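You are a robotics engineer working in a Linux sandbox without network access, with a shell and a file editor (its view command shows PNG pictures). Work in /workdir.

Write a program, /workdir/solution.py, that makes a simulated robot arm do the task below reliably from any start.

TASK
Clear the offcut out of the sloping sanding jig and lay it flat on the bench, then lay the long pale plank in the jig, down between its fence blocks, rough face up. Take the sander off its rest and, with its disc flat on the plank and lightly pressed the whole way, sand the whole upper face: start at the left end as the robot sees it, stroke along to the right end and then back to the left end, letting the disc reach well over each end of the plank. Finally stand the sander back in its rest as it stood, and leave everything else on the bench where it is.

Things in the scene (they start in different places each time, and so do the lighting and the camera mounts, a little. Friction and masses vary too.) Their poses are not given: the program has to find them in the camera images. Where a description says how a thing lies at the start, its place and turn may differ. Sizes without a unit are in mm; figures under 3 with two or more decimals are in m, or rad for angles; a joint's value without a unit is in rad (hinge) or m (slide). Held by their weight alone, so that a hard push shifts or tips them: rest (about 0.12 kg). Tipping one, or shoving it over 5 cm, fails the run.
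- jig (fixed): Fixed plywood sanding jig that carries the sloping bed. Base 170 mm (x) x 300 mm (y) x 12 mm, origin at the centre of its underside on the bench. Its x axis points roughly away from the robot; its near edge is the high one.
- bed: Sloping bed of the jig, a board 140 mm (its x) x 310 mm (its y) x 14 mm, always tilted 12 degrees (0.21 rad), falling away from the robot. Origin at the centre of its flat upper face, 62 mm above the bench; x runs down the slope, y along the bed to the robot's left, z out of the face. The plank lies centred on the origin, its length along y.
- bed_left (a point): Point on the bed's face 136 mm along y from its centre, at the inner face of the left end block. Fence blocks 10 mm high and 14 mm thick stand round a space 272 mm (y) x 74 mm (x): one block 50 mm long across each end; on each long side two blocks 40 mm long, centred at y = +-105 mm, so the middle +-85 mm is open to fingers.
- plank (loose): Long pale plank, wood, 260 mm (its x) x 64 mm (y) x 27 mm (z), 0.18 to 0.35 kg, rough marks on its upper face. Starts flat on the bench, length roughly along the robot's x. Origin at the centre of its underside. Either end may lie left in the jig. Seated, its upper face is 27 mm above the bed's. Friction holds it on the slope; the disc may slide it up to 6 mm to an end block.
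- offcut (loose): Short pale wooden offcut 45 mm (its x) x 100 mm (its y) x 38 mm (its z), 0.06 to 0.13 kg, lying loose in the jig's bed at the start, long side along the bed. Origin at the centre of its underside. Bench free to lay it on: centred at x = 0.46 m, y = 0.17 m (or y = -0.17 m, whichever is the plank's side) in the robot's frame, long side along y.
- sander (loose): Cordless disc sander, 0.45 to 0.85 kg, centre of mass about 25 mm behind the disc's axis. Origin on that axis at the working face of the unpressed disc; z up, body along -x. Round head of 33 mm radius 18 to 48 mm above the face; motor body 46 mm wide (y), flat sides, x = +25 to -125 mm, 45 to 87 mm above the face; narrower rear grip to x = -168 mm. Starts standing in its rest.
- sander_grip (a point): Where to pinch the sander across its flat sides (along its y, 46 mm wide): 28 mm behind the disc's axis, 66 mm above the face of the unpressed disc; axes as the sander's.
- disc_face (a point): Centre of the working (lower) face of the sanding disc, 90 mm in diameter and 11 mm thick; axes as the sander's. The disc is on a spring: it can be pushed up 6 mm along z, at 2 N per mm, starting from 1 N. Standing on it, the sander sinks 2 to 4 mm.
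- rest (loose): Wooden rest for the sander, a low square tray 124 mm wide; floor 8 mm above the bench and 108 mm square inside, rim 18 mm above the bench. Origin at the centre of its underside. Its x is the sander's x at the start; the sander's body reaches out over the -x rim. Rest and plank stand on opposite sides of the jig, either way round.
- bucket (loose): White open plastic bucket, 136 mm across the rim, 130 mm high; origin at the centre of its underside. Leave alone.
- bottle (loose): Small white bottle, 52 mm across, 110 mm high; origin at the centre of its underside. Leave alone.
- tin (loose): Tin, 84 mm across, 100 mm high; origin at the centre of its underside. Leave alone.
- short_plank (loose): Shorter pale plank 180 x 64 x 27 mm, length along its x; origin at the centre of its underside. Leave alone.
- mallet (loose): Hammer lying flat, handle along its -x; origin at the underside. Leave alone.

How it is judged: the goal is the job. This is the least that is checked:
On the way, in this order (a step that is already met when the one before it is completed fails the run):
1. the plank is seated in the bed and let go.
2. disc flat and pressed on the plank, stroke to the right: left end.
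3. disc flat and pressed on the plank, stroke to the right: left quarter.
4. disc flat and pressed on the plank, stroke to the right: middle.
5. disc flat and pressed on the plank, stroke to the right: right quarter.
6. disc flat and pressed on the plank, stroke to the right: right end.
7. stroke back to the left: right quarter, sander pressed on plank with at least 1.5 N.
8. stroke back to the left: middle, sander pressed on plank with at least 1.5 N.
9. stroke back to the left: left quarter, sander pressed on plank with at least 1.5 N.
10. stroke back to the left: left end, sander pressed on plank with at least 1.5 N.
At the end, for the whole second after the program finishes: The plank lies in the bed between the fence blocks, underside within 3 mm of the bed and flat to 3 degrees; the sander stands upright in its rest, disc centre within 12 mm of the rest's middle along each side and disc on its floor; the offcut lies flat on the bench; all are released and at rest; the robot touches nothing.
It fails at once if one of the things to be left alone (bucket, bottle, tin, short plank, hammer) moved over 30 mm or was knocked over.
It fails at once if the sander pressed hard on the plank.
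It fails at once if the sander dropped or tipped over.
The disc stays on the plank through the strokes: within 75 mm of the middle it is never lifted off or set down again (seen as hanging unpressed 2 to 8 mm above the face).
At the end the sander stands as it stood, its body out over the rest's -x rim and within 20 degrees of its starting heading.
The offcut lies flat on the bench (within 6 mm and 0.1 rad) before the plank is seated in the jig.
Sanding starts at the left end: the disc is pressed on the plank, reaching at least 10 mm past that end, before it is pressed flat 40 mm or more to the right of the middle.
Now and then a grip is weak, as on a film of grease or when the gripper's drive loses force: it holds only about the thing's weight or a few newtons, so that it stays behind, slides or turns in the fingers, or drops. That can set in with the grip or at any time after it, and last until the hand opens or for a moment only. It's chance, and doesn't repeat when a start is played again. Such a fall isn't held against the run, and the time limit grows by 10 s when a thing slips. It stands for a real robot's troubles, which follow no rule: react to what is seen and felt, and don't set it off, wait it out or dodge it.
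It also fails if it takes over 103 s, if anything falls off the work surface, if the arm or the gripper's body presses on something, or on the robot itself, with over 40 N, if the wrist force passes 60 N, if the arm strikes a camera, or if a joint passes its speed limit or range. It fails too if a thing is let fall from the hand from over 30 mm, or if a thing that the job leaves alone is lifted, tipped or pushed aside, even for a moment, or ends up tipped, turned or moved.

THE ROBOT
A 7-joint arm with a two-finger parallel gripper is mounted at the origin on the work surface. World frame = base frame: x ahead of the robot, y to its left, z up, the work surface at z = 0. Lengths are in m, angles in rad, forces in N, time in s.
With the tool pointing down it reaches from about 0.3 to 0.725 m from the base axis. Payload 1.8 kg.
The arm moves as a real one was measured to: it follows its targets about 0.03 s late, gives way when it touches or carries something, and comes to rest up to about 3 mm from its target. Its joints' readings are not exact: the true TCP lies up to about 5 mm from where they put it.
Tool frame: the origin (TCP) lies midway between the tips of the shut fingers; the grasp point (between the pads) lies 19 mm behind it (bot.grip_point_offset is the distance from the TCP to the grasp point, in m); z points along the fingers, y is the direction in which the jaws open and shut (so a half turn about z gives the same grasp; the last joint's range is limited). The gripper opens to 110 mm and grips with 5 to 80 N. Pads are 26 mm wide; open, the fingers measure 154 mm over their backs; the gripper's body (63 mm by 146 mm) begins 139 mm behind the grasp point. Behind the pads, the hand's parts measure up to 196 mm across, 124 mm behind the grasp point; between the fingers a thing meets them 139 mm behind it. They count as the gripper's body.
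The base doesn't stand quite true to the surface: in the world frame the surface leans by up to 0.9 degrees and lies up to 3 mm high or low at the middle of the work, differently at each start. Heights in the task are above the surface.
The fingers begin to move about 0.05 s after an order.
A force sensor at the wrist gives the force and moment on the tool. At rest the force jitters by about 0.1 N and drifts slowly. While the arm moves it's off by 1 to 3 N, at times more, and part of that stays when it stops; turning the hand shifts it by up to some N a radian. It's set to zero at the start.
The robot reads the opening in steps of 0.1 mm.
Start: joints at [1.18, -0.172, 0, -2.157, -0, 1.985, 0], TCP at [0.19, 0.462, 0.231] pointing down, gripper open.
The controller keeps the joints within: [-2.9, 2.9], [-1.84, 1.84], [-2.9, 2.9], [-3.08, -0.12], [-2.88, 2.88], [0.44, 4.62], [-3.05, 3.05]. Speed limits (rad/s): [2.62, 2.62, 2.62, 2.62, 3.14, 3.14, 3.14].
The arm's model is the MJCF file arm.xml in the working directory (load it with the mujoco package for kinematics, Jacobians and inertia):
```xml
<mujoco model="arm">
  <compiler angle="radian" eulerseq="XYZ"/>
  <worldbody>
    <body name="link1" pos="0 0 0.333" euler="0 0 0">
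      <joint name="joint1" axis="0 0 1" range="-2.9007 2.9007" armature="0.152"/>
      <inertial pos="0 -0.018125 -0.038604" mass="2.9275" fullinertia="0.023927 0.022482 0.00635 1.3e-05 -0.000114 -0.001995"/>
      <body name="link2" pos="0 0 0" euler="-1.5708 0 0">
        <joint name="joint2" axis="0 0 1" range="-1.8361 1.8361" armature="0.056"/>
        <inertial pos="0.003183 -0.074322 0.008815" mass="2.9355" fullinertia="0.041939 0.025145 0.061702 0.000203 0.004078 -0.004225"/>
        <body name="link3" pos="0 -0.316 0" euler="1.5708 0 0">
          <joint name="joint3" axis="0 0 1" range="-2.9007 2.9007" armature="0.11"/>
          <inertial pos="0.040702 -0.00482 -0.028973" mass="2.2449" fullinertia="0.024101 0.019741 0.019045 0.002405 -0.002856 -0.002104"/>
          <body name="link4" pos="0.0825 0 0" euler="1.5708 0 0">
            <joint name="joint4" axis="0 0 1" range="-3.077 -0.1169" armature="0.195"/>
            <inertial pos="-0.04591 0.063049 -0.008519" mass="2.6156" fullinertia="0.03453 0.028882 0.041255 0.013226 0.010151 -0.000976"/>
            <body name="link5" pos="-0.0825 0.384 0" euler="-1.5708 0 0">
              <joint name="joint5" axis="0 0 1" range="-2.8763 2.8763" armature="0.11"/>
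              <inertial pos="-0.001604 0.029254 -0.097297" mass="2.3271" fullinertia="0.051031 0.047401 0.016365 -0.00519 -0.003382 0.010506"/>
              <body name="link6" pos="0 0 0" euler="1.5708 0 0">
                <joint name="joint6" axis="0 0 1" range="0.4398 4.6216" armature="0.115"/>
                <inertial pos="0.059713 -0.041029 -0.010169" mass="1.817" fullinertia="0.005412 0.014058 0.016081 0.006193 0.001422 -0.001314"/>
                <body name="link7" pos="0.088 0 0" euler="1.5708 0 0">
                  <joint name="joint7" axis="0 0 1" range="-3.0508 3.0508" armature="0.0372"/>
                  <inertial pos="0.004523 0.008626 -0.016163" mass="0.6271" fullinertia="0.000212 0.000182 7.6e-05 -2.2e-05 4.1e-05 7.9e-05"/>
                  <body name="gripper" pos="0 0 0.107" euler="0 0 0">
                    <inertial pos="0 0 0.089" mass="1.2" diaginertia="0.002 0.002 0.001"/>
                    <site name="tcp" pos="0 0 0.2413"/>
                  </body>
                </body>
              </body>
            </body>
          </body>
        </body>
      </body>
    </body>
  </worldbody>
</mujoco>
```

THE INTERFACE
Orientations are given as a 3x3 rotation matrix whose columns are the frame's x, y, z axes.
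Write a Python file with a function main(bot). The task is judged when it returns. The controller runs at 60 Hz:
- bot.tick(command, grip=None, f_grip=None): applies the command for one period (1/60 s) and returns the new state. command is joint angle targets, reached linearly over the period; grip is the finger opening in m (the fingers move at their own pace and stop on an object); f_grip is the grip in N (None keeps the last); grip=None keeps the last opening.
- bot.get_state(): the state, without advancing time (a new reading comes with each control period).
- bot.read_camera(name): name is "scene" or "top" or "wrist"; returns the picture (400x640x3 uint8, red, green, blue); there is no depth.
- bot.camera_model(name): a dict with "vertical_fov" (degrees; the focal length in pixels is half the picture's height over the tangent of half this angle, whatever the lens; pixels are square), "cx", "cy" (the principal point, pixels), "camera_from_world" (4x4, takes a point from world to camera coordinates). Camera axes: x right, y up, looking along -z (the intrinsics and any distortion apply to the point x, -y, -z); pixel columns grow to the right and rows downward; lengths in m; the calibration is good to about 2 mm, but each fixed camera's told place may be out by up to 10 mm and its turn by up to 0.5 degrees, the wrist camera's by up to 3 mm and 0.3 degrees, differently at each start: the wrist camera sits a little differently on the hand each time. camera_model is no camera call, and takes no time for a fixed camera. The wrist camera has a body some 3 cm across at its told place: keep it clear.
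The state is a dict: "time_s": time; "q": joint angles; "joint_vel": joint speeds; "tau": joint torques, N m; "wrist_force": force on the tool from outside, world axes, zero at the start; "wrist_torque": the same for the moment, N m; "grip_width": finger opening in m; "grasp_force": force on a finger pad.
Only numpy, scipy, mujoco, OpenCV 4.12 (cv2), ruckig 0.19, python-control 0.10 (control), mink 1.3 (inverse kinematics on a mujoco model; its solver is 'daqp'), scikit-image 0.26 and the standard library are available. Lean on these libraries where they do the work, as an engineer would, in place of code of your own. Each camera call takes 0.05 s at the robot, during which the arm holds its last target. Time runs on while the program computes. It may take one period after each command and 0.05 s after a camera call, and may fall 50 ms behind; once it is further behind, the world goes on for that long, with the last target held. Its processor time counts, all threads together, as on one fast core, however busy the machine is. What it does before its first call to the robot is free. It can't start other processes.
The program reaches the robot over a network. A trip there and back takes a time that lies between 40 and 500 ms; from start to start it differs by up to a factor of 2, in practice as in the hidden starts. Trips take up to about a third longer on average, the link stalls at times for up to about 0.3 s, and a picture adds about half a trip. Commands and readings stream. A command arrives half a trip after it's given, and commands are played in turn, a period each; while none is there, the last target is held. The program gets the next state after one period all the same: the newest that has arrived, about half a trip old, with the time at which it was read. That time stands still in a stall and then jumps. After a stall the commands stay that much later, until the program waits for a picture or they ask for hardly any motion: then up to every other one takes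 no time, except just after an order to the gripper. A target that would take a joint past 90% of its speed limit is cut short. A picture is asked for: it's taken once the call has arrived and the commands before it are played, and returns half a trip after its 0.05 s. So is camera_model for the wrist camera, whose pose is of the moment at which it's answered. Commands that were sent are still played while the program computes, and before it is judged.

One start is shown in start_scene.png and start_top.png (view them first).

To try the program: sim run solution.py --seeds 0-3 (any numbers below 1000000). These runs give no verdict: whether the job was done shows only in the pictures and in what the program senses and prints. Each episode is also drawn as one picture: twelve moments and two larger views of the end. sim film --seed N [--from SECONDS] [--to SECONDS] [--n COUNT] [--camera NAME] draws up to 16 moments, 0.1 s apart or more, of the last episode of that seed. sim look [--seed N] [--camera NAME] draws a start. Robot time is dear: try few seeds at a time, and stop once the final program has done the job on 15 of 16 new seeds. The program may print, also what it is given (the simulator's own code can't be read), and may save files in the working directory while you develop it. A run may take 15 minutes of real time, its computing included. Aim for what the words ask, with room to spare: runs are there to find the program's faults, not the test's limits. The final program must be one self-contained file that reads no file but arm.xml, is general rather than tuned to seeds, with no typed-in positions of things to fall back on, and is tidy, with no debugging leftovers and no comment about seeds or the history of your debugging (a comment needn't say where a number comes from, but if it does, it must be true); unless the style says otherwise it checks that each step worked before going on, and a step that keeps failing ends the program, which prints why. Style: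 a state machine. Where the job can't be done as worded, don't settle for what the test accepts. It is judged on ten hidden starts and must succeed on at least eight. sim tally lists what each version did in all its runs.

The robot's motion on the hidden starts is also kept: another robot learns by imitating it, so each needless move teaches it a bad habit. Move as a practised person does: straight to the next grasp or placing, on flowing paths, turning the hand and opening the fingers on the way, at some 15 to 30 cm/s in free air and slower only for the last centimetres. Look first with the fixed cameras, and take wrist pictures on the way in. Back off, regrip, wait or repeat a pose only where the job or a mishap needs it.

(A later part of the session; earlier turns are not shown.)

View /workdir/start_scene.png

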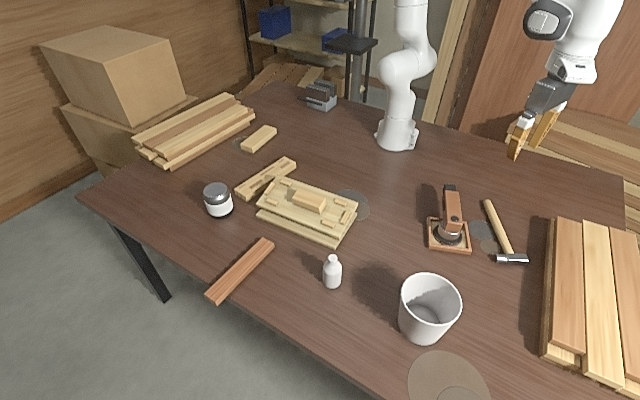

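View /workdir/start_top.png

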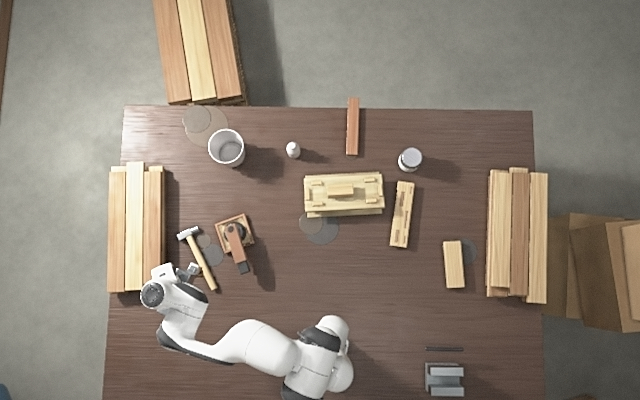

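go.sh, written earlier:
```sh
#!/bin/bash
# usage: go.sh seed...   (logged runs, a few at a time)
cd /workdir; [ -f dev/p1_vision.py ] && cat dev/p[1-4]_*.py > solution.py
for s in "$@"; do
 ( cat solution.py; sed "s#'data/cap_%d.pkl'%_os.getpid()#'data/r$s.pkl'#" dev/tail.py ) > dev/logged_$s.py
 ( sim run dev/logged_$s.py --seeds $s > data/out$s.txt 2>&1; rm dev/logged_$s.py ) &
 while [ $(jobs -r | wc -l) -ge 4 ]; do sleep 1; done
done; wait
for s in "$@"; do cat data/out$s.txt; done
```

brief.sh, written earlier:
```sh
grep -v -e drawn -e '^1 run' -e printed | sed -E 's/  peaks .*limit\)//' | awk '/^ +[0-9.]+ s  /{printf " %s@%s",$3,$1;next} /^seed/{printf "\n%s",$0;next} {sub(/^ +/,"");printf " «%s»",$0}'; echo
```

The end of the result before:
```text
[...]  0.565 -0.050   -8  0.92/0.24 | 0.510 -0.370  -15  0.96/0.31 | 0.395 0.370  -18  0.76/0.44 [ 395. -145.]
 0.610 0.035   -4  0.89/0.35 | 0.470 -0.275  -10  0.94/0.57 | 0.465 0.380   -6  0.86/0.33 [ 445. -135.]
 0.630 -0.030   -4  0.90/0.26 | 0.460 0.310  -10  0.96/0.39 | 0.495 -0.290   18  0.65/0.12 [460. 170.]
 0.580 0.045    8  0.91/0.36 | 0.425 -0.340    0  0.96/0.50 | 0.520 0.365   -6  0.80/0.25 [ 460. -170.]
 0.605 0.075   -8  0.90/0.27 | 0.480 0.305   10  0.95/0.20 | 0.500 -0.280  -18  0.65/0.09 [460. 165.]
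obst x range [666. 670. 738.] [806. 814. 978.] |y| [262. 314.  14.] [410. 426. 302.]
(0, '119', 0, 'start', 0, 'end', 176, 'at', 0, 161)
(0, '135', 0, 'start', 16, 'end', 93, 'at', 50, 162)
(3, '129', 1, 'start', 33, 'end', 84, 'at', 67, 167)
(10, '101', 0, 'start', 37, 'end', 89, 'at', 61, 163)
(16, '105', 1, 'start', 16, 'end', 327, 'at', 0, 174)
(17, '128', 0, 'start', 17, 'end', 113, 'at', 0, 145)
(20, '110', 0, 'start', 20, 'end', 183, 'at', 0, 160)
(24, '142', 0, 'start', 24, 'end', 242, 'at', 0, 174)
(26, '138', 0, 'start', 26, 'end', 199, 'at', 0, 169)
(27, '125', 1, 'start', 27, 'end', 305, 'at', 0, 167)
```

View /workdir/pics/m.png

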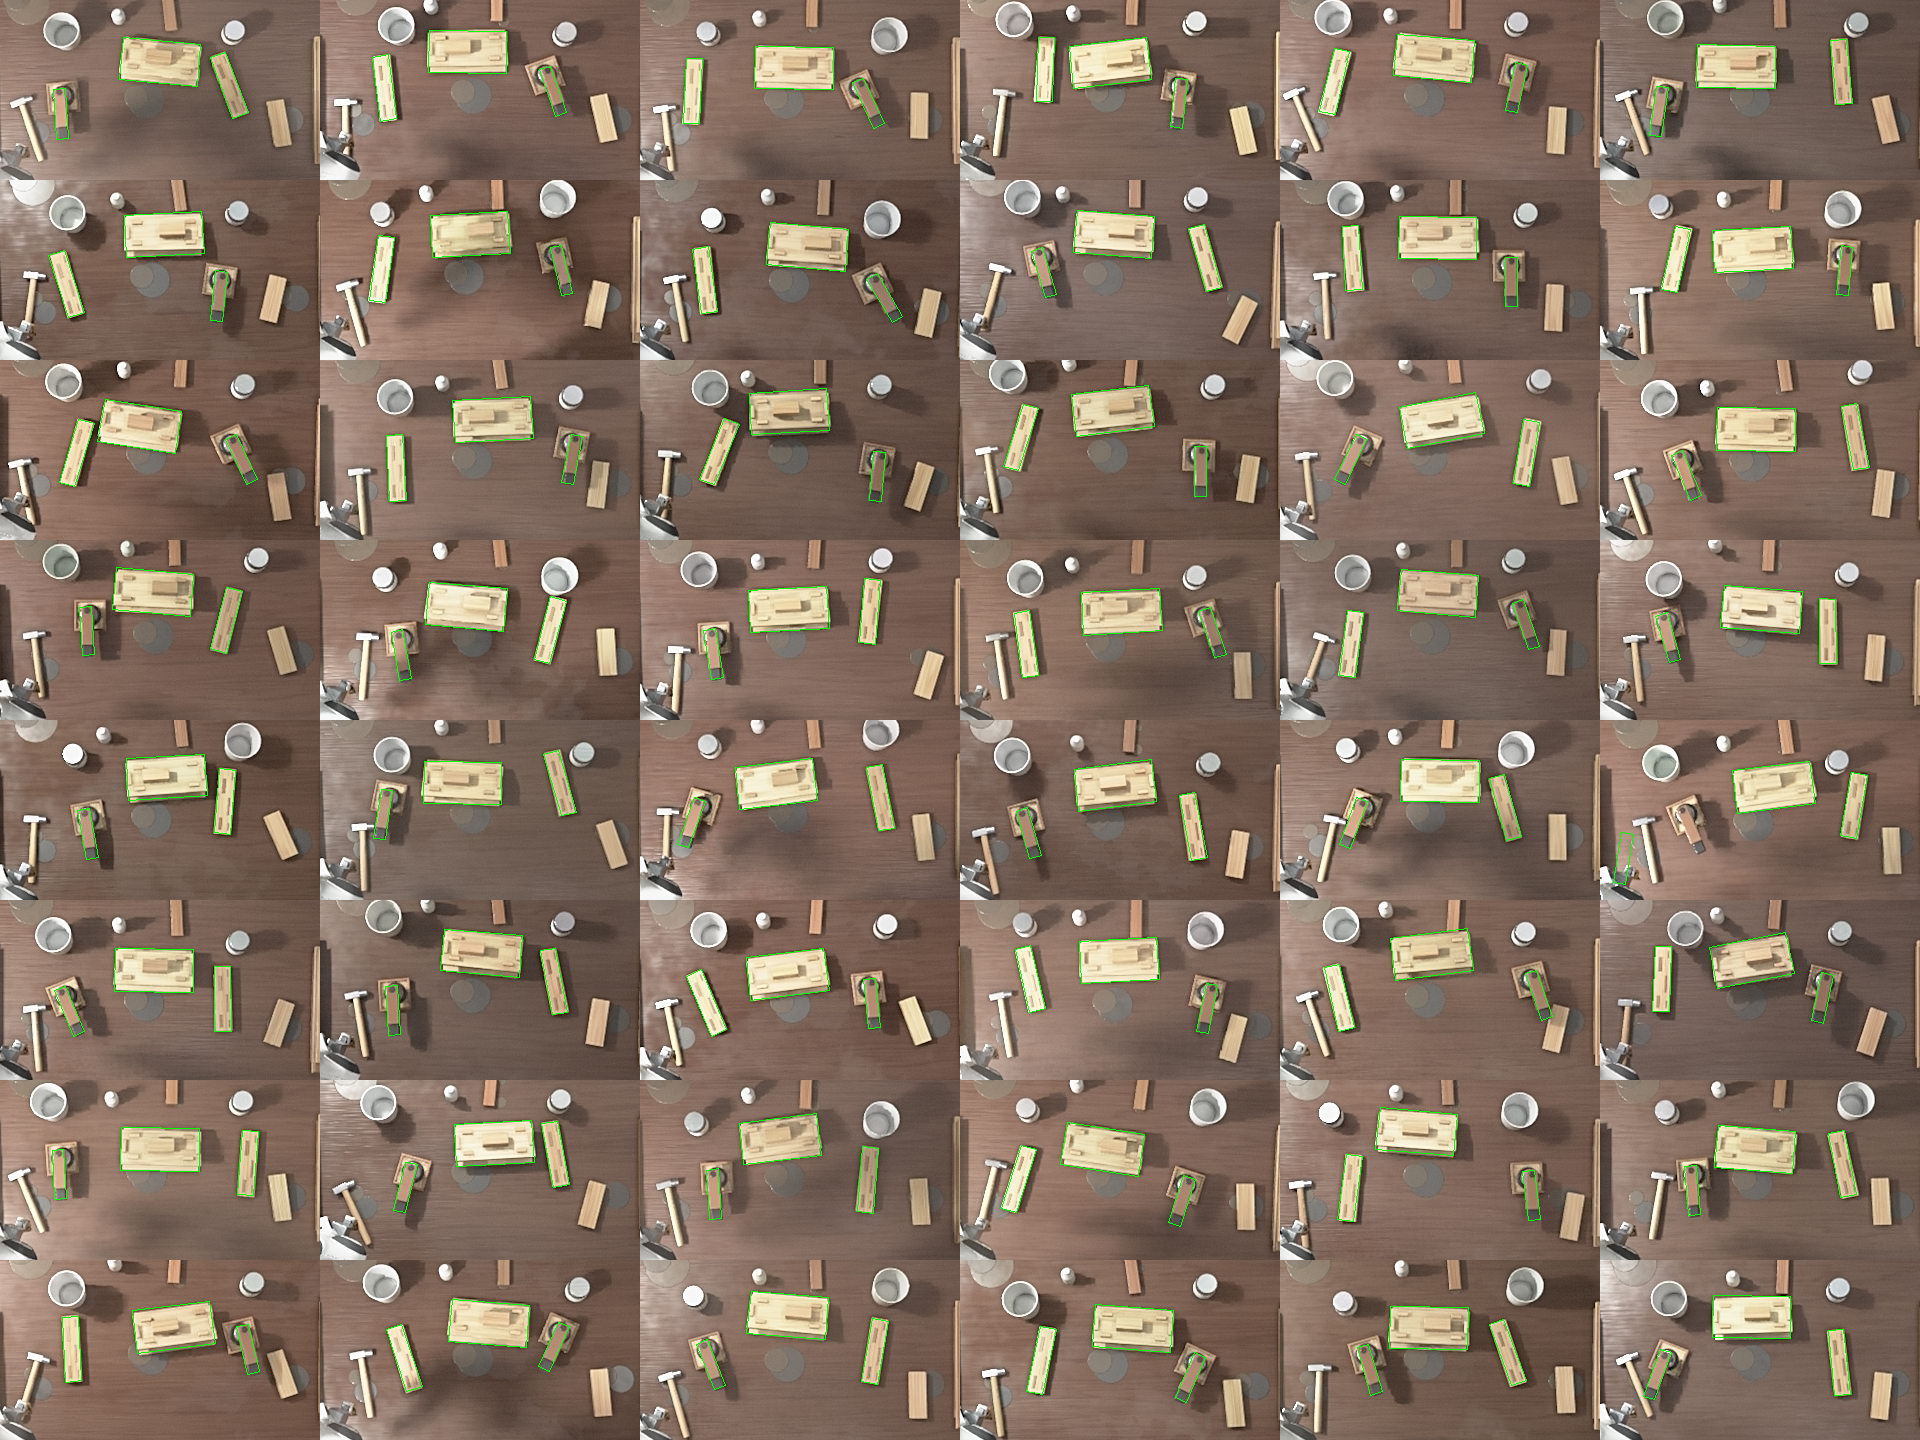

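```bash
cd /workdir && cat -n solution.py | sed -n 1,620p
```

```bash
cd /workdir && cat -n solution.py | sed -n '620,$p'
```

```bash
cd /workdir && cat dev/ct.py dev/ct2.py dev/sweep.py dev/go.sh dev/brief.sh; ls dev data | head -150
```

```text
     1	"""Sand a plank in a sloping jig: clear the jig, seat the plank, sand it, put the sander back.
     2	
     3	The top camera finds the things roughly. A wrist picture on the way in to each grasp or
     4	placing is then fitted with the thing's edge model, and the wrist force gives the last
     5	millimetres of height. The job is a state machine (class Job). Units are m, rad, N and s,
     6	and poses are 4x4 matrices.
     7	"""
     8	from collections import Counter, deque
     9	from dataclasses import dataclass
    10	from itertools import product
    11	
    12	import cv2
    13	import mink
    14	import mujoco
    15	import numpy as np
    16	from scipy.optimize import linprog
    17	
    18	cv2.setNumThreads(1)
    19	
    20	
    21	# ---------------------------------------------------------------- poses
    22	
    23	def pose(x=0.0, y=0.0, z=0.0, turn=(0.0, 0.0, 0.0)):
    24	    """A pose from a position and a rotation vector."""
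    25	    T = np.eye(4)
    26	    T[:3, :3] = cv2.Rodrigues(np.array(turn, float))[0]
    27	    T[:3, 3] = x, y, z
    28	    return T
    29	
    30	
    31	def spin(yaw):
    32	    return pose(turn=(0, 0, yaw))
    33	
    34	
    35	def apply(T, points):
    36	    return np.asarray(points) @ T[:3, :3].T + T[:3, 3]
    37	
    38	
    39	def heading(T):
    40	    return np.arctan2(T[1, 0], T[0, 0])
    41	
    42	
    43	def tilt(T):
    44	    """The angle between a pose's z axis and the z axis of the frame it is given in."""
    45	    return np.arccos(np.clip(T[2, 2], -1, 1))
    46	
    47	
    48	inv = np.linalg.inv
    49	DOWN = pose(turn=(np.pi, 0, 0))
    50	
    51	
    52	# ---------------------------------------------------------------- the things
    53	
    54	class Shape:
    55	    """Points along the edges of boxes, the upper rims of upright cylinders and loose lines.
    56	
    57	    A box is (pose of its centre, size, weight), a rim is (x, height, radius, weight) and a line
    58	    is (start, end). The weight says how much the edges count in a fit.
    59	    """
    60	
    61	    def __init__(self, boxes=(), rims=(), lines=(), spacing=0.006):
    62	        self.boxes = [(inv(T), np.array(size) / 2) for T, size, _ in boxes]
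    63	        rows = []
    64	        for T, size, weight in boxes:
    65	            half, axes = np.array(size) / 2, T[:3, :3].T
    66	            for k, si, sj in product(range(3), (-1, 1), (-1, 1)):
    67	                i, j = (k + 1) % 3, (k + 2) % 3
    68	                n = int(size[k] / spacing)
    69	                middle = T[:3, 3] + si * half[i] * axes[i] + sj * half[j] * axes[j]
    70	                for s in (np.arange(n) - (n - 1) / 2) * spacing:
    71	                    rows.append([*(middle + s * axes[k]), *axes[k], *(si * axes[i]), *(sj * axes[j]), weight])
    72	        for x, z, radius, weight in rims:
    73	            for a in np.arange(0, 2 * np.pi, spacing / radius):
    74	                c, s = np.cos(a), np.sin(a)
    75	                rows.append([x + radius * c, radius * s, z, -s, c, 0, 0, 0, 1, 0, 0, 1, weight])
    76	        for start, end in np.array(lines):
    77	            length = np.linalg.norm(end - start)
    78	            for point in np.linspace(start, end, int(length / spacing) + 2)[1:-1]:
    79	                rows.append([*point, *(end - start) / length, 0, 0, 1, 0, 0, -1, 1.0])
    80	        rows = np.array(rows)
    81	        rows = rows[rows[:, 12] > 0]
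    82	        self.points, self.tangents, self.face_a, self.face_b = np.split(rows[:, :12], 4, axis=1)
    83	        self.weights = rows[:, 12]
    84	
    85	    def clear_share(self, starts, ends):
    86	        """How much of each ray is run before it enters a box (all in the shape's frame)."""
    87	        share = np.ones(len(ends))
    88	        for to_box, half in self.boxes:
    89	            start = apply(to_box, starts)
    90	            ray = apply(to_box, ends) - start + 1e-12
    91	            a, b = (3e-4 - half - start) / ray, (half - 3e-4 - start) / ray
    92	            enter, leave = np.minimum(a, b).max(1), np.maximum(a, b).min(1)
    93	            share = np.where(enter < leave, np.minimum(share, enter), share)
    94	        return share
    95	
    96	
    97	def block(x, y, z0, size, weight=1.0):
    98	    """A box whose underside is centred on (x, y, z0)."""
    99	    return pose(x, y, z0 + size[2] / 2), size, weight
   100	
   101	
   102	def rectangle(x, y, length, width, z):
   103	    """The four sides of a level rectangle."""
   104	    corners = [(x + a * length / 2, y + b * width / 2, z) for a, b in ((1, 1), (-1, 1), (-1, -1), (1, -1))]
   105	    return list(zip(corners, corners[1:] + corners[:1]))
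   106	
   107	
   108	BED_SLOPE = np.radians(12)
   109	BED_IN_JIG = pose(z=0.062, turn=(0, BED_SLOPE, 0))
   110	PLANK_SIZE = (0.260, 0.064, 0.027)
   111	OFFCUT_SIZE = (0.045, 0.100, 0.038)
   112	OFFCUT_SPOT = (0.46, 0.17)          # the free bench named in the task, on the plank's side
   113	SANDER_WIDTH = 0.046
   114	SANDER_GRIP = (-0.028, 0.0, 0.066)
   115	REST_FLOOR = 0.008
   116	SANDER_SINK = 0.003                 # how far the disc's spring gives under the sander's weight
   117	
   118	BED = Shape([block(0, 0, -0.014, (0.140, 0.310, 0.014)),
   119	             (inv(BED_IN_JIG) @ pose(z=0.006), (0.170, 0.300, 0.012), 0.5)]
   120	            + [block(0, s * 0.143, 0, (0.050, 0.014, 0.010)) for s in (-1, 1)]
   121	            + [block(a * 0.044, b * 0.105, 0, (0.014, 0.040, 0.010)) for a in (-1, 1) for b in (-1, 1)])
   122	ROUGH_MARKS = [(-0.090, 0.012, 0.050, 0.014), (0.060, 0.010, 0.060, 0.016), (-0.020, -0.015, 0.070, 0.010),
   123	               (-0.100, -0.020, 0.030, 0.006), (0.100, -0.020, 0.030, 0.008)]      # x, y, length, width
   124	PLANK = Shape([block(0, 0, 0, PLANK_SIZE)], spacing=0.004,
   125	              lines=[side for mark in ROUGH_MARKS for side in rectangle(*mark, PLANK_SIZE[2])])
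   126	OFFCUT = Shape([block(0, 0, 0, OFFCUT_SIZE)], spacing=0.003)
   127	SANDER = Shape([block(-0.050, 0, 0.048, (0.148, 0.045, 0.038), 0),
   128	                block(-0.1465, 0, 0.053, (0.043, 0.0372, 0.026), 0.5)],
   129	               lines=rectangle(-0.050, 0, 0.148, 0.0454, 0.086)[:3],
   130	               rims=[(0, 0.008, 0.0448, 1.0), (0, 0.048, 0.033, 0.5), (0.010, 0.091, 0.012, 2.0)], spacing=0.004)
   131	REST = Shape([block(s * 0.058, 0, 0, (0.008, 0.124, 0.018)) for s in (-1, 1)]
   132	             + [block(0, s * 0.058, 0, (0.124, 0.008, 0.018)) for s in (-1, 1)], spacing=0.005)
   133	
   134	
   135	def finger_outline(opening):
   136	    """The fingers' outline as the wrist camera sees it, in the tool frame (measured in its pictures)."""
   137	    y = opening / 2 - 0.0004
   138	    lines = np.array([((0.0124, y, -0.0037), (-0.0124, y, -0.0037)),
   139	                      ((-0.0124, y, -0.0037), (-0.0124, y, -0.05)),
   140	                      ((0.0124, y + 0.0024, -0.0037), (0.0102, y + 0.0269, -0.04))])
   141	    return Shape(lines=np.vstack([lines, lines * (1, -1, 1)]), spacing=0.002)
   142	
   143	
   144	def finger_hull(opening, side):
   145	    """Corners of a hull round one finger, in the tool frame."""
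   146	    corners = ((0.014, -0.002, -0.002), (0.014, 0.004, -0.002), (0.016, -0.002, -0.13),
   147	               (0.018, 0.04, -0.13), (0.018, 0.034, -0.08))
   148	    return np.array([(a * x, side * (opening / 2 + y), z) for a in (-1, 1) for x, y, z in corners])
   149	
   150	
   151	# ---------------------------------------------------------------- fitting edge models to a picture
   152	
   153	CLEAR_FIT, FAIR_FIT = 0.8, 0.6
   154	
   155	
   156	@dataclass
   157	class Fit:
   158	    pose: np.ndarray
   159	    support: float      # the share of the model's visible edges that the picture bears out
   160	
   161	
   162	def best_fit(fits):
   163	    """The first clear fit, or else the best one."""
   164	    best = None
   165	    for fit in fits:
   166	        if best is None or fit.support > best.support:
   167	            best = fit
   168	        if best.support > CLEAR_FIT:
   169	            break
   170	    return best
   171	
   172	
   173	class View:
   174	    """A picture with its camera: projects points and fits shapes."""
   175	
   176	    def __init__(self, image, lens, camera_pose):
   177	        self.image = image
   178	        self.camera = camera_pose
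   179	        self.focal = image.shape[0] / 2 / np.tan(np.radians(lens["vertical_fov"]) / 2)
   180	        self.centre = np.array([lens["cx"], lens["cy"]]) - 0.5
   181	        self.blocked = np.zeros(image.shape[:2], np.uint8)
   182	        # Log brightness, hue and saturation: edges count alike in light and shade, and hue shows no grain.
   183	        mix = np.array([[0.3, 0.59, 0.11], [6, -12, 6], [1.5, 0, -1.5]], np.float32)
   184	        logs = cv2.LUT(image, np.log(np.arange(256, dtype=np.float32) + 25))
   185	        self.features = cv2.GaussianBlur(cv2.transform(logs, mix), (0, 0), 0.7)
   186	        self._tensor = None
   187	
   188	    def project(self, points):
   189	        c = apply(inv(self.camera), points)
   190	        return self.centre + self.focal * c[..., :2] / -c[..., 2:] * (1, -1)
   191	
   192	    def colours(self, points):
   193	        """The colours at a 2D array of points; black where the picture doesn't show them."""
   194	        shown = self.image * (1 - self.blocked[..., None])
   195	        return cv2.remap(shown, self.project(points).astype(np.float32), None, cv2.INTER_LINEAR).astype(np.float32)
   196	
   197	    def block_out(self, points):
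   198	        """Ignore the part of the picture that the hull of these points covers."""
   199	        cv2.fillConvexPoly(self.blocked, cv2.convexHull(self.project(points).astype(np.int32)), 1)
   200	
   201	    def visible(self, shape, T, others):
   202	        """Indices of the shape's edge points that are in sight at pose T."""
   203	        eye = apply(inv(T), self.camera[:3, 3])
   204	        to_eye = eye - shape.points
   205	        seen = np.flatnonzero(((to_eye * shape.face_a).sum(1) > 0) | ((to_eye * shape.face_b).sum(1) > 0))
   206	        for other, U in [(shape, T), *others]:
   207	            seen = seen[other.clear_share(apply(inv(U) @ T, eye), apply(inv(U) @ T, shape.points[seen])) == 1]
   208	        u, v = self.project(apply(T, shape.points[seen])).T.astype(int)
   209	        h, w = self.blocked.shape
   210	        inside = (u > 3) & (u < w - 4) & (v > 3) & (v < h - 4)
   211	        return seen[inside][self.blocked[v[inside], u[inside]] == 0]
   212	
   213	    def edges(self, shape, T, seen):
   214	        """Pixels of the edge points, and the edges' normals in the picture."""
   215	        pixels = self.project(apply(T, shape.points[seen]))
   216	        along = self.project(apply(T, shape.points[seen] + 1e-3 * shape.tangents[seen])) - pixels
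   217	        along /= np.linalg.norm(along, axis=1, keepdims=True) + 1e-9
   218	        return pixels, along[:, ::-1] * (1, -1)
   219	
   220	    def tensor(self):
   221	        """The colour gradient's structure tensor (xx, 2xy, yy) at half size."""
   222	        if self._tensor is None:
   223	            small = cv2.resize(self.features, None, fx=0.5, fy=0.5, interpolation=cv2.INTER_AREA)
   224	            gx, gy = (cv2.Sobel(small, -1, *order, scale=1 / 8) for order in ((1, 0), (0, 1)))
   225	            total = np.ones((1, 3), np.float32)
   226	            self._tensor = cv2.merge([cv2.transform(p, total) for p in (gx * gx, 2 * gx * gy, gy * gy)])
   227	            self._tensor[self.blocked[::2, ::2] > 0] = 0
   228	        return self._tensor
   229	
   230	    def search(self, shape, T, span, turn, others=()):
   231	        """The best of a grid of slides (+-span along x and y) and turns of T in its own plane."""
   232	        seen = self.visible(shape, T, others)
   233	        if len(seen) < 20:
   234	            return T
   235	        seen = seen[::len(seen) // 160 + 1]
   236	        step = 2.4 * np.linalg.norm(T[:3, 3] - self.camera[:3, 3]) / self.focal
   237	        grid = [np.arange(-int(s / step), int(s / step) + 1) * step for s in np.broadcast_to(span, 2)]
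   238	        slides = np.array(list(product(*grid)), np.float32)
   239	        turn_step = 1.5 * step / np.abs(shape.points[:, :2]).max()
   240	        best_score, best = -1.0, T
   241	        for yaw in np.arange(-int(turn / turn_step), int(turn / turn_step) + 1) * turn_step:
   242	            U = T @ spin(yaw)
   243	            pixels, n = self.edges(shape, U, seen)
   244	            points = apply(U, shape.points[seen])
   245	            rate = np.stack([self.project(points + 1e-3 * T[:3, k]) - pixels for k in (0, 1)]) * 500
   246	            u, v = (slides @ rate[..., k].astype(np.float32) + (pixels[:, k] / 2 - 0.25).astype(np.float32)
   247	                    for k in (0, 1))
   248	            J = cv2.remap(self.tensor(), u, v, cv2.INTER_LINEAR)
   249	            n = n.astype(np.float32)
   250	            power = np.abs(J[..., 0] * n[:, 0] ** 2 + J[..., 1] * (n[:, 0] * n[:, 1]) + J[..., 2] * n[:, 1] ** 2)
   251	            score = (power / (power + 0.08 ** 2)) @ shape.weights[seen].astype(np.float32)
   252	            if score.max() > best_score:
   253	                best_score, best = score.max(), T @ pose(*slides[score.argmax()]) @ spin(yaw)
   254	        return best
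   255	
   256	    def refine(self, shape, T, freedom, others=(), reaches=(5, 3, 2, 2)):
   257	        """Pull the shape's edges onto the picture's by robust least squares.
   258	
   259	        freedom is how far T may be out (three slides, three turns, in its own frame);
   260	        reaches are the pixels searched on either side of an edge, round by round.
   261	        """
   262	        seen = self.visible(shape, T, others)
   263	        if len(seen) < 20:
   264	            return Fit(T, 0.0)
   265	        moved, stiffness = np.zeros(6), np.diag(1 / np.square(freedom))
   266	        for reach in reaches:
   267	            pixels, n = self.edges(shape, T, seen)
   268	            offset, strength = self.nearest_edges(pixels, n, reach)
   269	            nudges = [pose(*d[:3], turn=d[3:]) for d in 1e-4 * np.eye(6)]
   270	            J = np.stack([((self.project(apply(T @ D, shape.points[seen])) - pixels) * n).sum(1)
   271	                          for D in nudges], 1) * 1e4
   272	            trust = shape.weights[seen] * strength ** 2 / (strength ** 2 + 0.05 ** 2)
   273	            step = np.zeros(6)
   274	            for _ in range(4):
   275	                w = 0.2 * trust / (1 + ((offset - J @ step) / (0.3 * reach)) ** 2)
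   276	                step = np.linalg.solve((J.T * w) @ J + stiffness, (J.T * w) @ offset - stiffness @ moved)
   277	            moved += step
   278	            T = T @ pose(*step[:3], turn=step[3:])
   279	        offset, strength = self.nearest_edges(*self.edges(shape, T, seen), 3)
< truncated lines 280-345 >
...):
   346	    """How far points lie outside a centred rectangle (negative inside it)."""
   347	    return np.maximum(np.abs(x) - length / 2, np.abs(y) - width / 2)
   348	
   349	
   350	def patch(x, y, length, width):
   351	    return np.clip(0.5 - outside(x, y, length, width) / CELL, 0, 1)
   352	
   353	
   354	def contrast(high, low, share):
   355	    """A kernel for the mean over one region less a share of the mean over another."""
   356	    return (high / high.sum() - share * low / low.sum()).astype(np.float32)
   357	
   358	
   359	def slab_template(length, width):
   360	    """A pale rectangle with bare bench round it."""
   361	    def template(x, y):
   362	        core = patch(x, y, length, width)
   363	        return [contrast(core, patch(x, y, length + 0.04, width + 0.04) - core, 0.7)]
   364	    return template
   365	
   366	
   367	def plank_template(x, y):
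   368	    """The plank with bare bench round it, and each of its ends, which a shorter plank lacks."""
   369	    ends = [patch(x + side * 0.11, y, 0.035, 0.05) for side in (-1, 1)]
   370	    return slab_template(*PLANK_SIZE[:2])(x, y) + [np.float32(end / end.sum()) for end in ends]
   371	
   372	
   373	def sander_template(x, y):
   374	    """The sander, as kernels for orange (its body), grey (its rear grip) and wood (its rest)."""
   375	    beside = 1 - patch(x + 0.050, y, 0.150, SANDER_WIDTH + 0.01)
   376	    tray = patch(x, y, 0.124, 0.124) * (np.hypot(x, y) > 0.047) * beside
   377	    return [contrast(patch(x + 0.065, y, 0.110, 0.040), patch(x + 0.1, y, 0.06, 0.09) * beside, 0.5),
   378	            contrast(patch(x + 0.1465, y, 0.040, 0.030), patch(x + 0.1, y, 0.04, 0.04), 0.5),
   379	            contrast(tray, patch(x, y, 0.160, 0.160) * beside - tray, 0.5)]
   380	
   381	
   382	def best_match(channels, template, radius, yaws):
   383	    """The level pose at which a template's kernels, one to a channel, all match the plan best."""
   384	    n = int(radius / CELL)
   385	    x, y = np.mgrid[-n:n + 1, -n:n + 1] * CELL
   386	    best = Fit(np.eye(4), -1.0)
   387	    for yaw in yaws:
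   388	        parts = [cv2.filter2D(channel, -1, kernel, borderType=cv2.BORDER_CONSTANT)
   389	                 for channel, kernel in zip(channels, template(*local_xy(spin(yaw), x, y)))]
   390	        score = np.prod(np.maximum(parts, 0), axis=0)
   391	        cell = np.unravel_index(score.argmax(), score.shape)
   392	        if score[cell] > best.support:
   393	            best = Fit(pose(PLAN_X[cell], PLAN_Y[cell]) @ spin(yaw), score[cell])
   394	    return Fit(best.pose, best.support ** (1 / len(channels)))
   395	
   396	
   397	def sander_channels(view, z=0.0):
   398	    """Where the plan shows orange, grey and wood, at the heights they have if the sander stands at z."""
   399	    low, high = plan_of(view, z + 0.015), plan_of(view, z + 0.09)
   400	    # The light is uneven, so colours are measured against the bench round about.
   401	    red_less_blue, shown = low[..., 0] - low[..., 2], low[..., 0] > 0
   402	    filled = np.where(shown, red_less_blue, np.median(red_less_blue[shown]))
   403	    bench = np.maximum(cv2.medianBlur(np.uint8(np.clip(filled, 0, 255)), 61), 15).astype(np.float32)
   404	    wood, warm = ((plan[..., 0] - plan[..., 2]) / bench for plan in (low, high))
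   405	    redder = (high[..., 0] - 2 * high[..., 1] + high[..., 2]) / bench
   406	    return [np.clip(3 * (warm - 1.1), 0, 1) * np.clip(4 * redder + 0.5, 0, 1),
   407	            np.clip(2 * (0.9 - warm), 0, 1) * (high[..., 0] > 0), np.clip(2 * (wood - 1.1), 0, 1)]
   408	
   409	
   410	def looks_pale(colours):
   411	    """Which of a wrist picture's colours are those of pale wood."""
   412	    red, green, blue = np.moveaxis(np.log(colours + 1), -1, 0)
   413	    return (green - blue > 0.12) & (red - 2 * green + blue < 0.015)
   414	
   415	
   416	def ground_under(points, scenery):
   417	    """How high the scenery stands above each of some points on the bench."""
   418	    ground = np.zeros(len(points))
   419	    for shape, T in scenery:
   420	        starts, ends = (apply(inv(T), points + (0, 0, z)) for z in (0.2, 0.0))
   421	        ground = np.maximum(ground, 0.2 * (1 - shape.clear_share(starts, ends)))
   422	    return ground
   423	
   424	
   425	def face_grid(length, width, z=0.0):
   426	    return np.array(list(product(np.linspace(-0.5, 0.5, 27) * length, np.linspace(-0.5, 0.5, 9) * width, [z])))
   427	
   428	
   429	def settled(T, length, width, bench_z, scenery):
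   430	    """The pose in which a slab at T's place and heading lies on the bench and the scenery."""
   431	    level = pose(T[0, 3], T[1, 3], bench_z) @ spin(heading(T))
   432	    grid = face_grid(length, width)
   433	    ground = ground_under(apply(level, grid), scenery)
   434	    # It lies in the plane over that ground that is lowest at its middle.
   435	    z, slope_x, slope_y = linprog([1, 0, 0], -np.column_stack([np.ones(len(grid)), grid[:, :2]]), -ground,
   436	                                  bounds=[(0, None), (-0.7, 0.7), (-0.7, 0.7)]).x
   437	    return level @ pose(z=z, turn=(0, -np.arctan(slope_x), 0)) @ pose(turn=(np.arctan(slope_y), 0, 0))
   438	
   439	
   440	def rough_layout(view):
   441	    """Rough fits of the jig, the plank and the rest from the top camera."""
   442	    jig = best_match([paleness(plan_of(view, 0.05))], slab_template(0.165, 0.310), 0.21,
   443	                     np.radians(np.arange(-24, 25, 4)))
   444	    off_jig = outside(*local_xy(jig.pose, PLAN_X, PLAN_Y), 0.170, 0.310) > 0.01
   445	    plank = best_match([paleness(plan_of(view, PLANK_SIZE[2])) * off_jig] * 3, plank_template, 0.17,
   446	                       np.radians(np.arange(-35, 36, 5)))
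   447	    other_side = off_jig & ((PLAN_Y - jig.pose[1, 3]) * (plank.pose[1, 3] - jig.pose[1, 3]) < 0)
   448	    rest = best_match([channel * other_side for channel in sander_channels(view)], sander_template, 0.18,
   449	                      np.radians(np.arange(-48, 49, 6)))
   450	    return jig, plank, rest
   451	
   452	
   453	def offcut_spot(jig, plank):
   454	    """The place nearest the free spot that leaves the fingers room beside the jig and the plank."""
   455	    side = np.sign(plank[1, 3] - jig[1, 3])
   456	    shifts = np.array(list(product(np.arange(0, 0.11, CELL), np.arange(0, 0.08, CELL))))
   457	    spots = (OFFCUT_SPOT - shifts) * (1, side)
   458	    body = np.array(list(product(np.linspace(-0.5, 0.5, 5), repeat=2))) * OFFCUT_SIZE[:2]
   459	    with_fingers = np.vstack([body, list(product((-0.05, 0.05), (-0.015, 0.015)))])
   460	
   461	    def room(points, T, length, width):
   462	        placed = spots[:, None] + points
   463	        return outside(*local_xy(T, placed[..., 0], placed[..., 1]), length, width).min(1)
   464	
   465	    clearance = np.min([room(with_fingers, jig, 0.170, 0.310), room(with_fingers, plank, *PLANK_SIZE[:2]),
   466	                        room(body, plank, 0.04, 0.13)], axis=0)
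   467	    return spots[np.argmin(np.linalg.norm(shifts, axis=1) + 10 * np.maximum(0.018 - clearance, 0))]
   468	
   469	
   470	# ---------------------------------------------------------------- the arm
   471	
   472	RATE = 60
   473	FAST, BRISK = 0.27, 0.16            # hand speeds in free air and on the way down to a thing
   474	TURN_RATE, TILT_RATE = 1.3, 0.45
   475	BLEND = np.hanning(36)[1:-1] / np.hanning(36).sum()     # rounds a path's corners, starts and stops
   476	TOUCH_FORCE = 3.5
   477	EARLY_TOUCH = 0.006                 # a touch higher than this above the target isn't the one expected
   478	LOOSE_GRIP = 6.0
   479	FINGER_ROOM = 0.028                 # how much wider than a thing the fingers open
   480	
   481	
   482	class Setback(Exception):
   483	    """A step didn't work. The job goes on at the state named, or repeats the step."""
   484	
   485	    def __init__(self, why, resume=None):
   486	        super().__init__(why)
   487	        self.resume = resume
   488	
   489	
   490	def to_vector(hand):
   491	    """A hand pose as (x, y, z, tilt about x, tilt about y, yaw), in which paths are drawn."""
   492	    upright = hand @ DOWN
   493	    axis = np.cross((0, 0, 1), upright[:3, 2])
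   494	    lean = axis * tilt(upright) / max(np.linalg.norm(axis), 1e-9)
   495	    return np.r_[hand[:3, 3], lean[:2], heading(pose(turn=-lean) @ upright)]
   496	
   497	
   498	def to_pose(v):
   499	    return pose(*v[:3], turn=(v[3], v[4], 0)) @ spin(v[5]) @ DOWN
   500	
   501	
   502	def backed(hand, distance):
   503	    """A hand pose drawn back along the fingers."""
   504	    return hand @ pose(z=-distance)
   505	
   506	
   507	def at_height(hand, z):
   508	    return pose(z=z - hand[2, 3]) @ hand
   509	
   510	
   511	class Arm:
   512	    """Smooth hand paths, the gripper, the wrist force and the wrist camera."""
   513	
   514	    def __init__(self, bot):
   515	        model = mujoco.MjModel.from_xml_path("arm.xml")
   516	        self.commanded, self.measured = mink.Configuration(model), mink.Configuration(model)
   517	        self.reach_task = mink.FrameTask("tcp", "site", position_cost=1.0, orientation_cost=1.0)
   518	        self.elbow_task = mink.PostureTask(model, cost=np.eye(7)[2])
   519	        self.elbow_task.set_target(np.zeros(7))
   520	        self.limits = [mink.ConfigurationLimit(model, min_distance_from_limits=0.03),
   521	                       mink.VelocityLimit(model, {f"joint{i}": 2.0 for i in range(1, 8)})]
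   522	        self.bot = bot
   523	        self.state = bot.get_state()
   524	        self.commanded.update(self.state["q"])
   525	        self.goal = to_vector(self.hand())
   526	        self.velocity = np.zeros(6)
   527	        self.forces = deque([self.state["wrist_force"]] * RATE, RATE)
   528	        self.opening, self.grip_force = None, None
   529	        self.held_width = None
   530	        self.parted_at = None           # the hand's pose when the fingers last parted from a thing
   531	        self.watch = None               # a check to be made every period
   532	        self.stale = 0                  # periods since the last new reading
   533	        self.lens = self.mount = self.lag = self.creep = None
   534	
   535	    def hand(self):
   536	        """The tool's pose by the latest joint readings."""
   537	        self.measured.update(self.state["q"])
   538	        return self.measured.get_transform_frame_to_world("tcp", "site").as_matrix()
   539	
   540	    def force(self, start=3, end=0):
   541	        """The median wrist force from start to end periods ago."""
   542	        return np.median(list(self.forces)[RATE - start:RATE - end], axis=0)
   543	
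   544	    def step(self, goal):
   545	        """Command one period's hand pose, keeping watch on what is held."""
   546	        self.goal, self.velocity = goal, goal - self.goal
   547	        self.reach_task.set_target(mink.SE3.from_matrix(to_pose(goal)))
   548	        speeds = mink.solve_ik(self.commanded, [self.reach_task, self.elbow_task], 1 / RATE, "daqp",
   549	                               damping=1e-5, limits=self.limits)
   550	        self.commanded.integrate_inplace(speeds, 1 / RATE)
   551	        before = self.state["time_s"]
   552	        self.state = self.bot.tick(self.commanded.q, self.opening, self.grip_force)
   553	        self.stale = self.stale + 1 if self.state["time_s"] == before else 0
   554	        self.forces.append(self.state["wrist_force"])
   555	        if self.held_width and self.state["grip_width"] < self.held_width - 0.008:
   556	            self.held_width, self.parted_at, self.watch = None, self.hand(), None
   557	            self.brake()
   558	            raise Setback("it slipped out of the fingers")
   559	        if self.watch:
   560	            self.watch()
   561	
   562	    def hold(self, seconds):
   563	        for _ in range(round(seconds * RATE)):
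   564	            self.step(self.goal)
   565	
   566	    def hold_until(self, read, steady, count=5):
   567	        """Hold the goal (2 s at most) until the last few new values of read() pass the test steady."""
   568	        values = deque(maxlen=count)
   569	        for _ in range(2 * RATE):
   570	            self.step(self.goal)
   571	            if not self.stale:
   572	                values.append(read())
   573	                if len(values) == count and steady(np.array(values)):
   574	                    return
   575	
   576	    def settle(self):
   577	        """Hold the goal until the readings show that the hand has come to rest there."""
   578	        self.hold_until(lambda: self.hand()[:3, 3] - self.goal[:3],
   579	                        lambda errors: np.ptp(errors, axis=0).max() < 0.001 and np.abs(errors).max() < 0.012)
   580	
   581	    def brake(self):
   582	        velocity = self.velocity
   583	        for share in np.linspace(1, 0, 15):
   584	            self.step(self.goal + share * velocity)
   585	
   586	    def path(self, *legs):
   587	        """One goal a period along the legs, each a (hand pose, speed), with the corners rounded."""
   588	        corners, times = [self.goal], [0.0]
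   589	        for hand, speed in legs:
   590	            corner = to_vector(hand)
   591	            change = corner - corners[-1]
   592	            times.append(times[-1] + max(np.linalg.norm(change[:3]) / speed, abs(change[5]) / TURN_RATE,
   593	                                         np.linalg.norm(change[3:5]) / TILT_RATE, 1e-3))
   594	            corners.append(corner)
   595	        ticks = np.arange(2 - len(BLEND), times[-1] * RATE + len(BLEND)) / RATE
   596	        return np.column_stack([np.convolve(np.interp(ticks, times, c), BLEND, "valid") for c in np.transpose(corners)])
   597	
   598	    def move(self, *legs, opening=None):
   599	        """Follow the legs; the fingers go to the opening in the second half of the way."""
   600	        path = self.path(*legs)
   601	        for i, goal in enumerate(path):
   602	            if opening and i == len(path) // 2:
   603	                self.opening = opening
   604	            self.step(goal)
   605	
   606	    def set_down(self, target, *legs, give=0.0):
   607	        """Follow the legs, then come down on the target along the fingers until something is felt.
   608	
   609	        give is how far a sprung load yields before it is felt. Returns whether the touch came
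   610	        at the height expected.
   611	        """
   612	        up = -target[:3, 2]
   613	        trim = np.zeros(6)
   614	        for goal in self.path(*legs, (backed(target, 0.018), BRISK), (backed(target, -0.025), self.creep)):
   615	            self.step(goal + trim)
   616	            error = self.hand()[:3, 3] - target[:3, 3]
   617	            gap = error @ up
   618	            aside = error - gap * up
   619	            if gap > 0.06 or np.linalg.norm(aside) > 0.02:
   620	                continue
```

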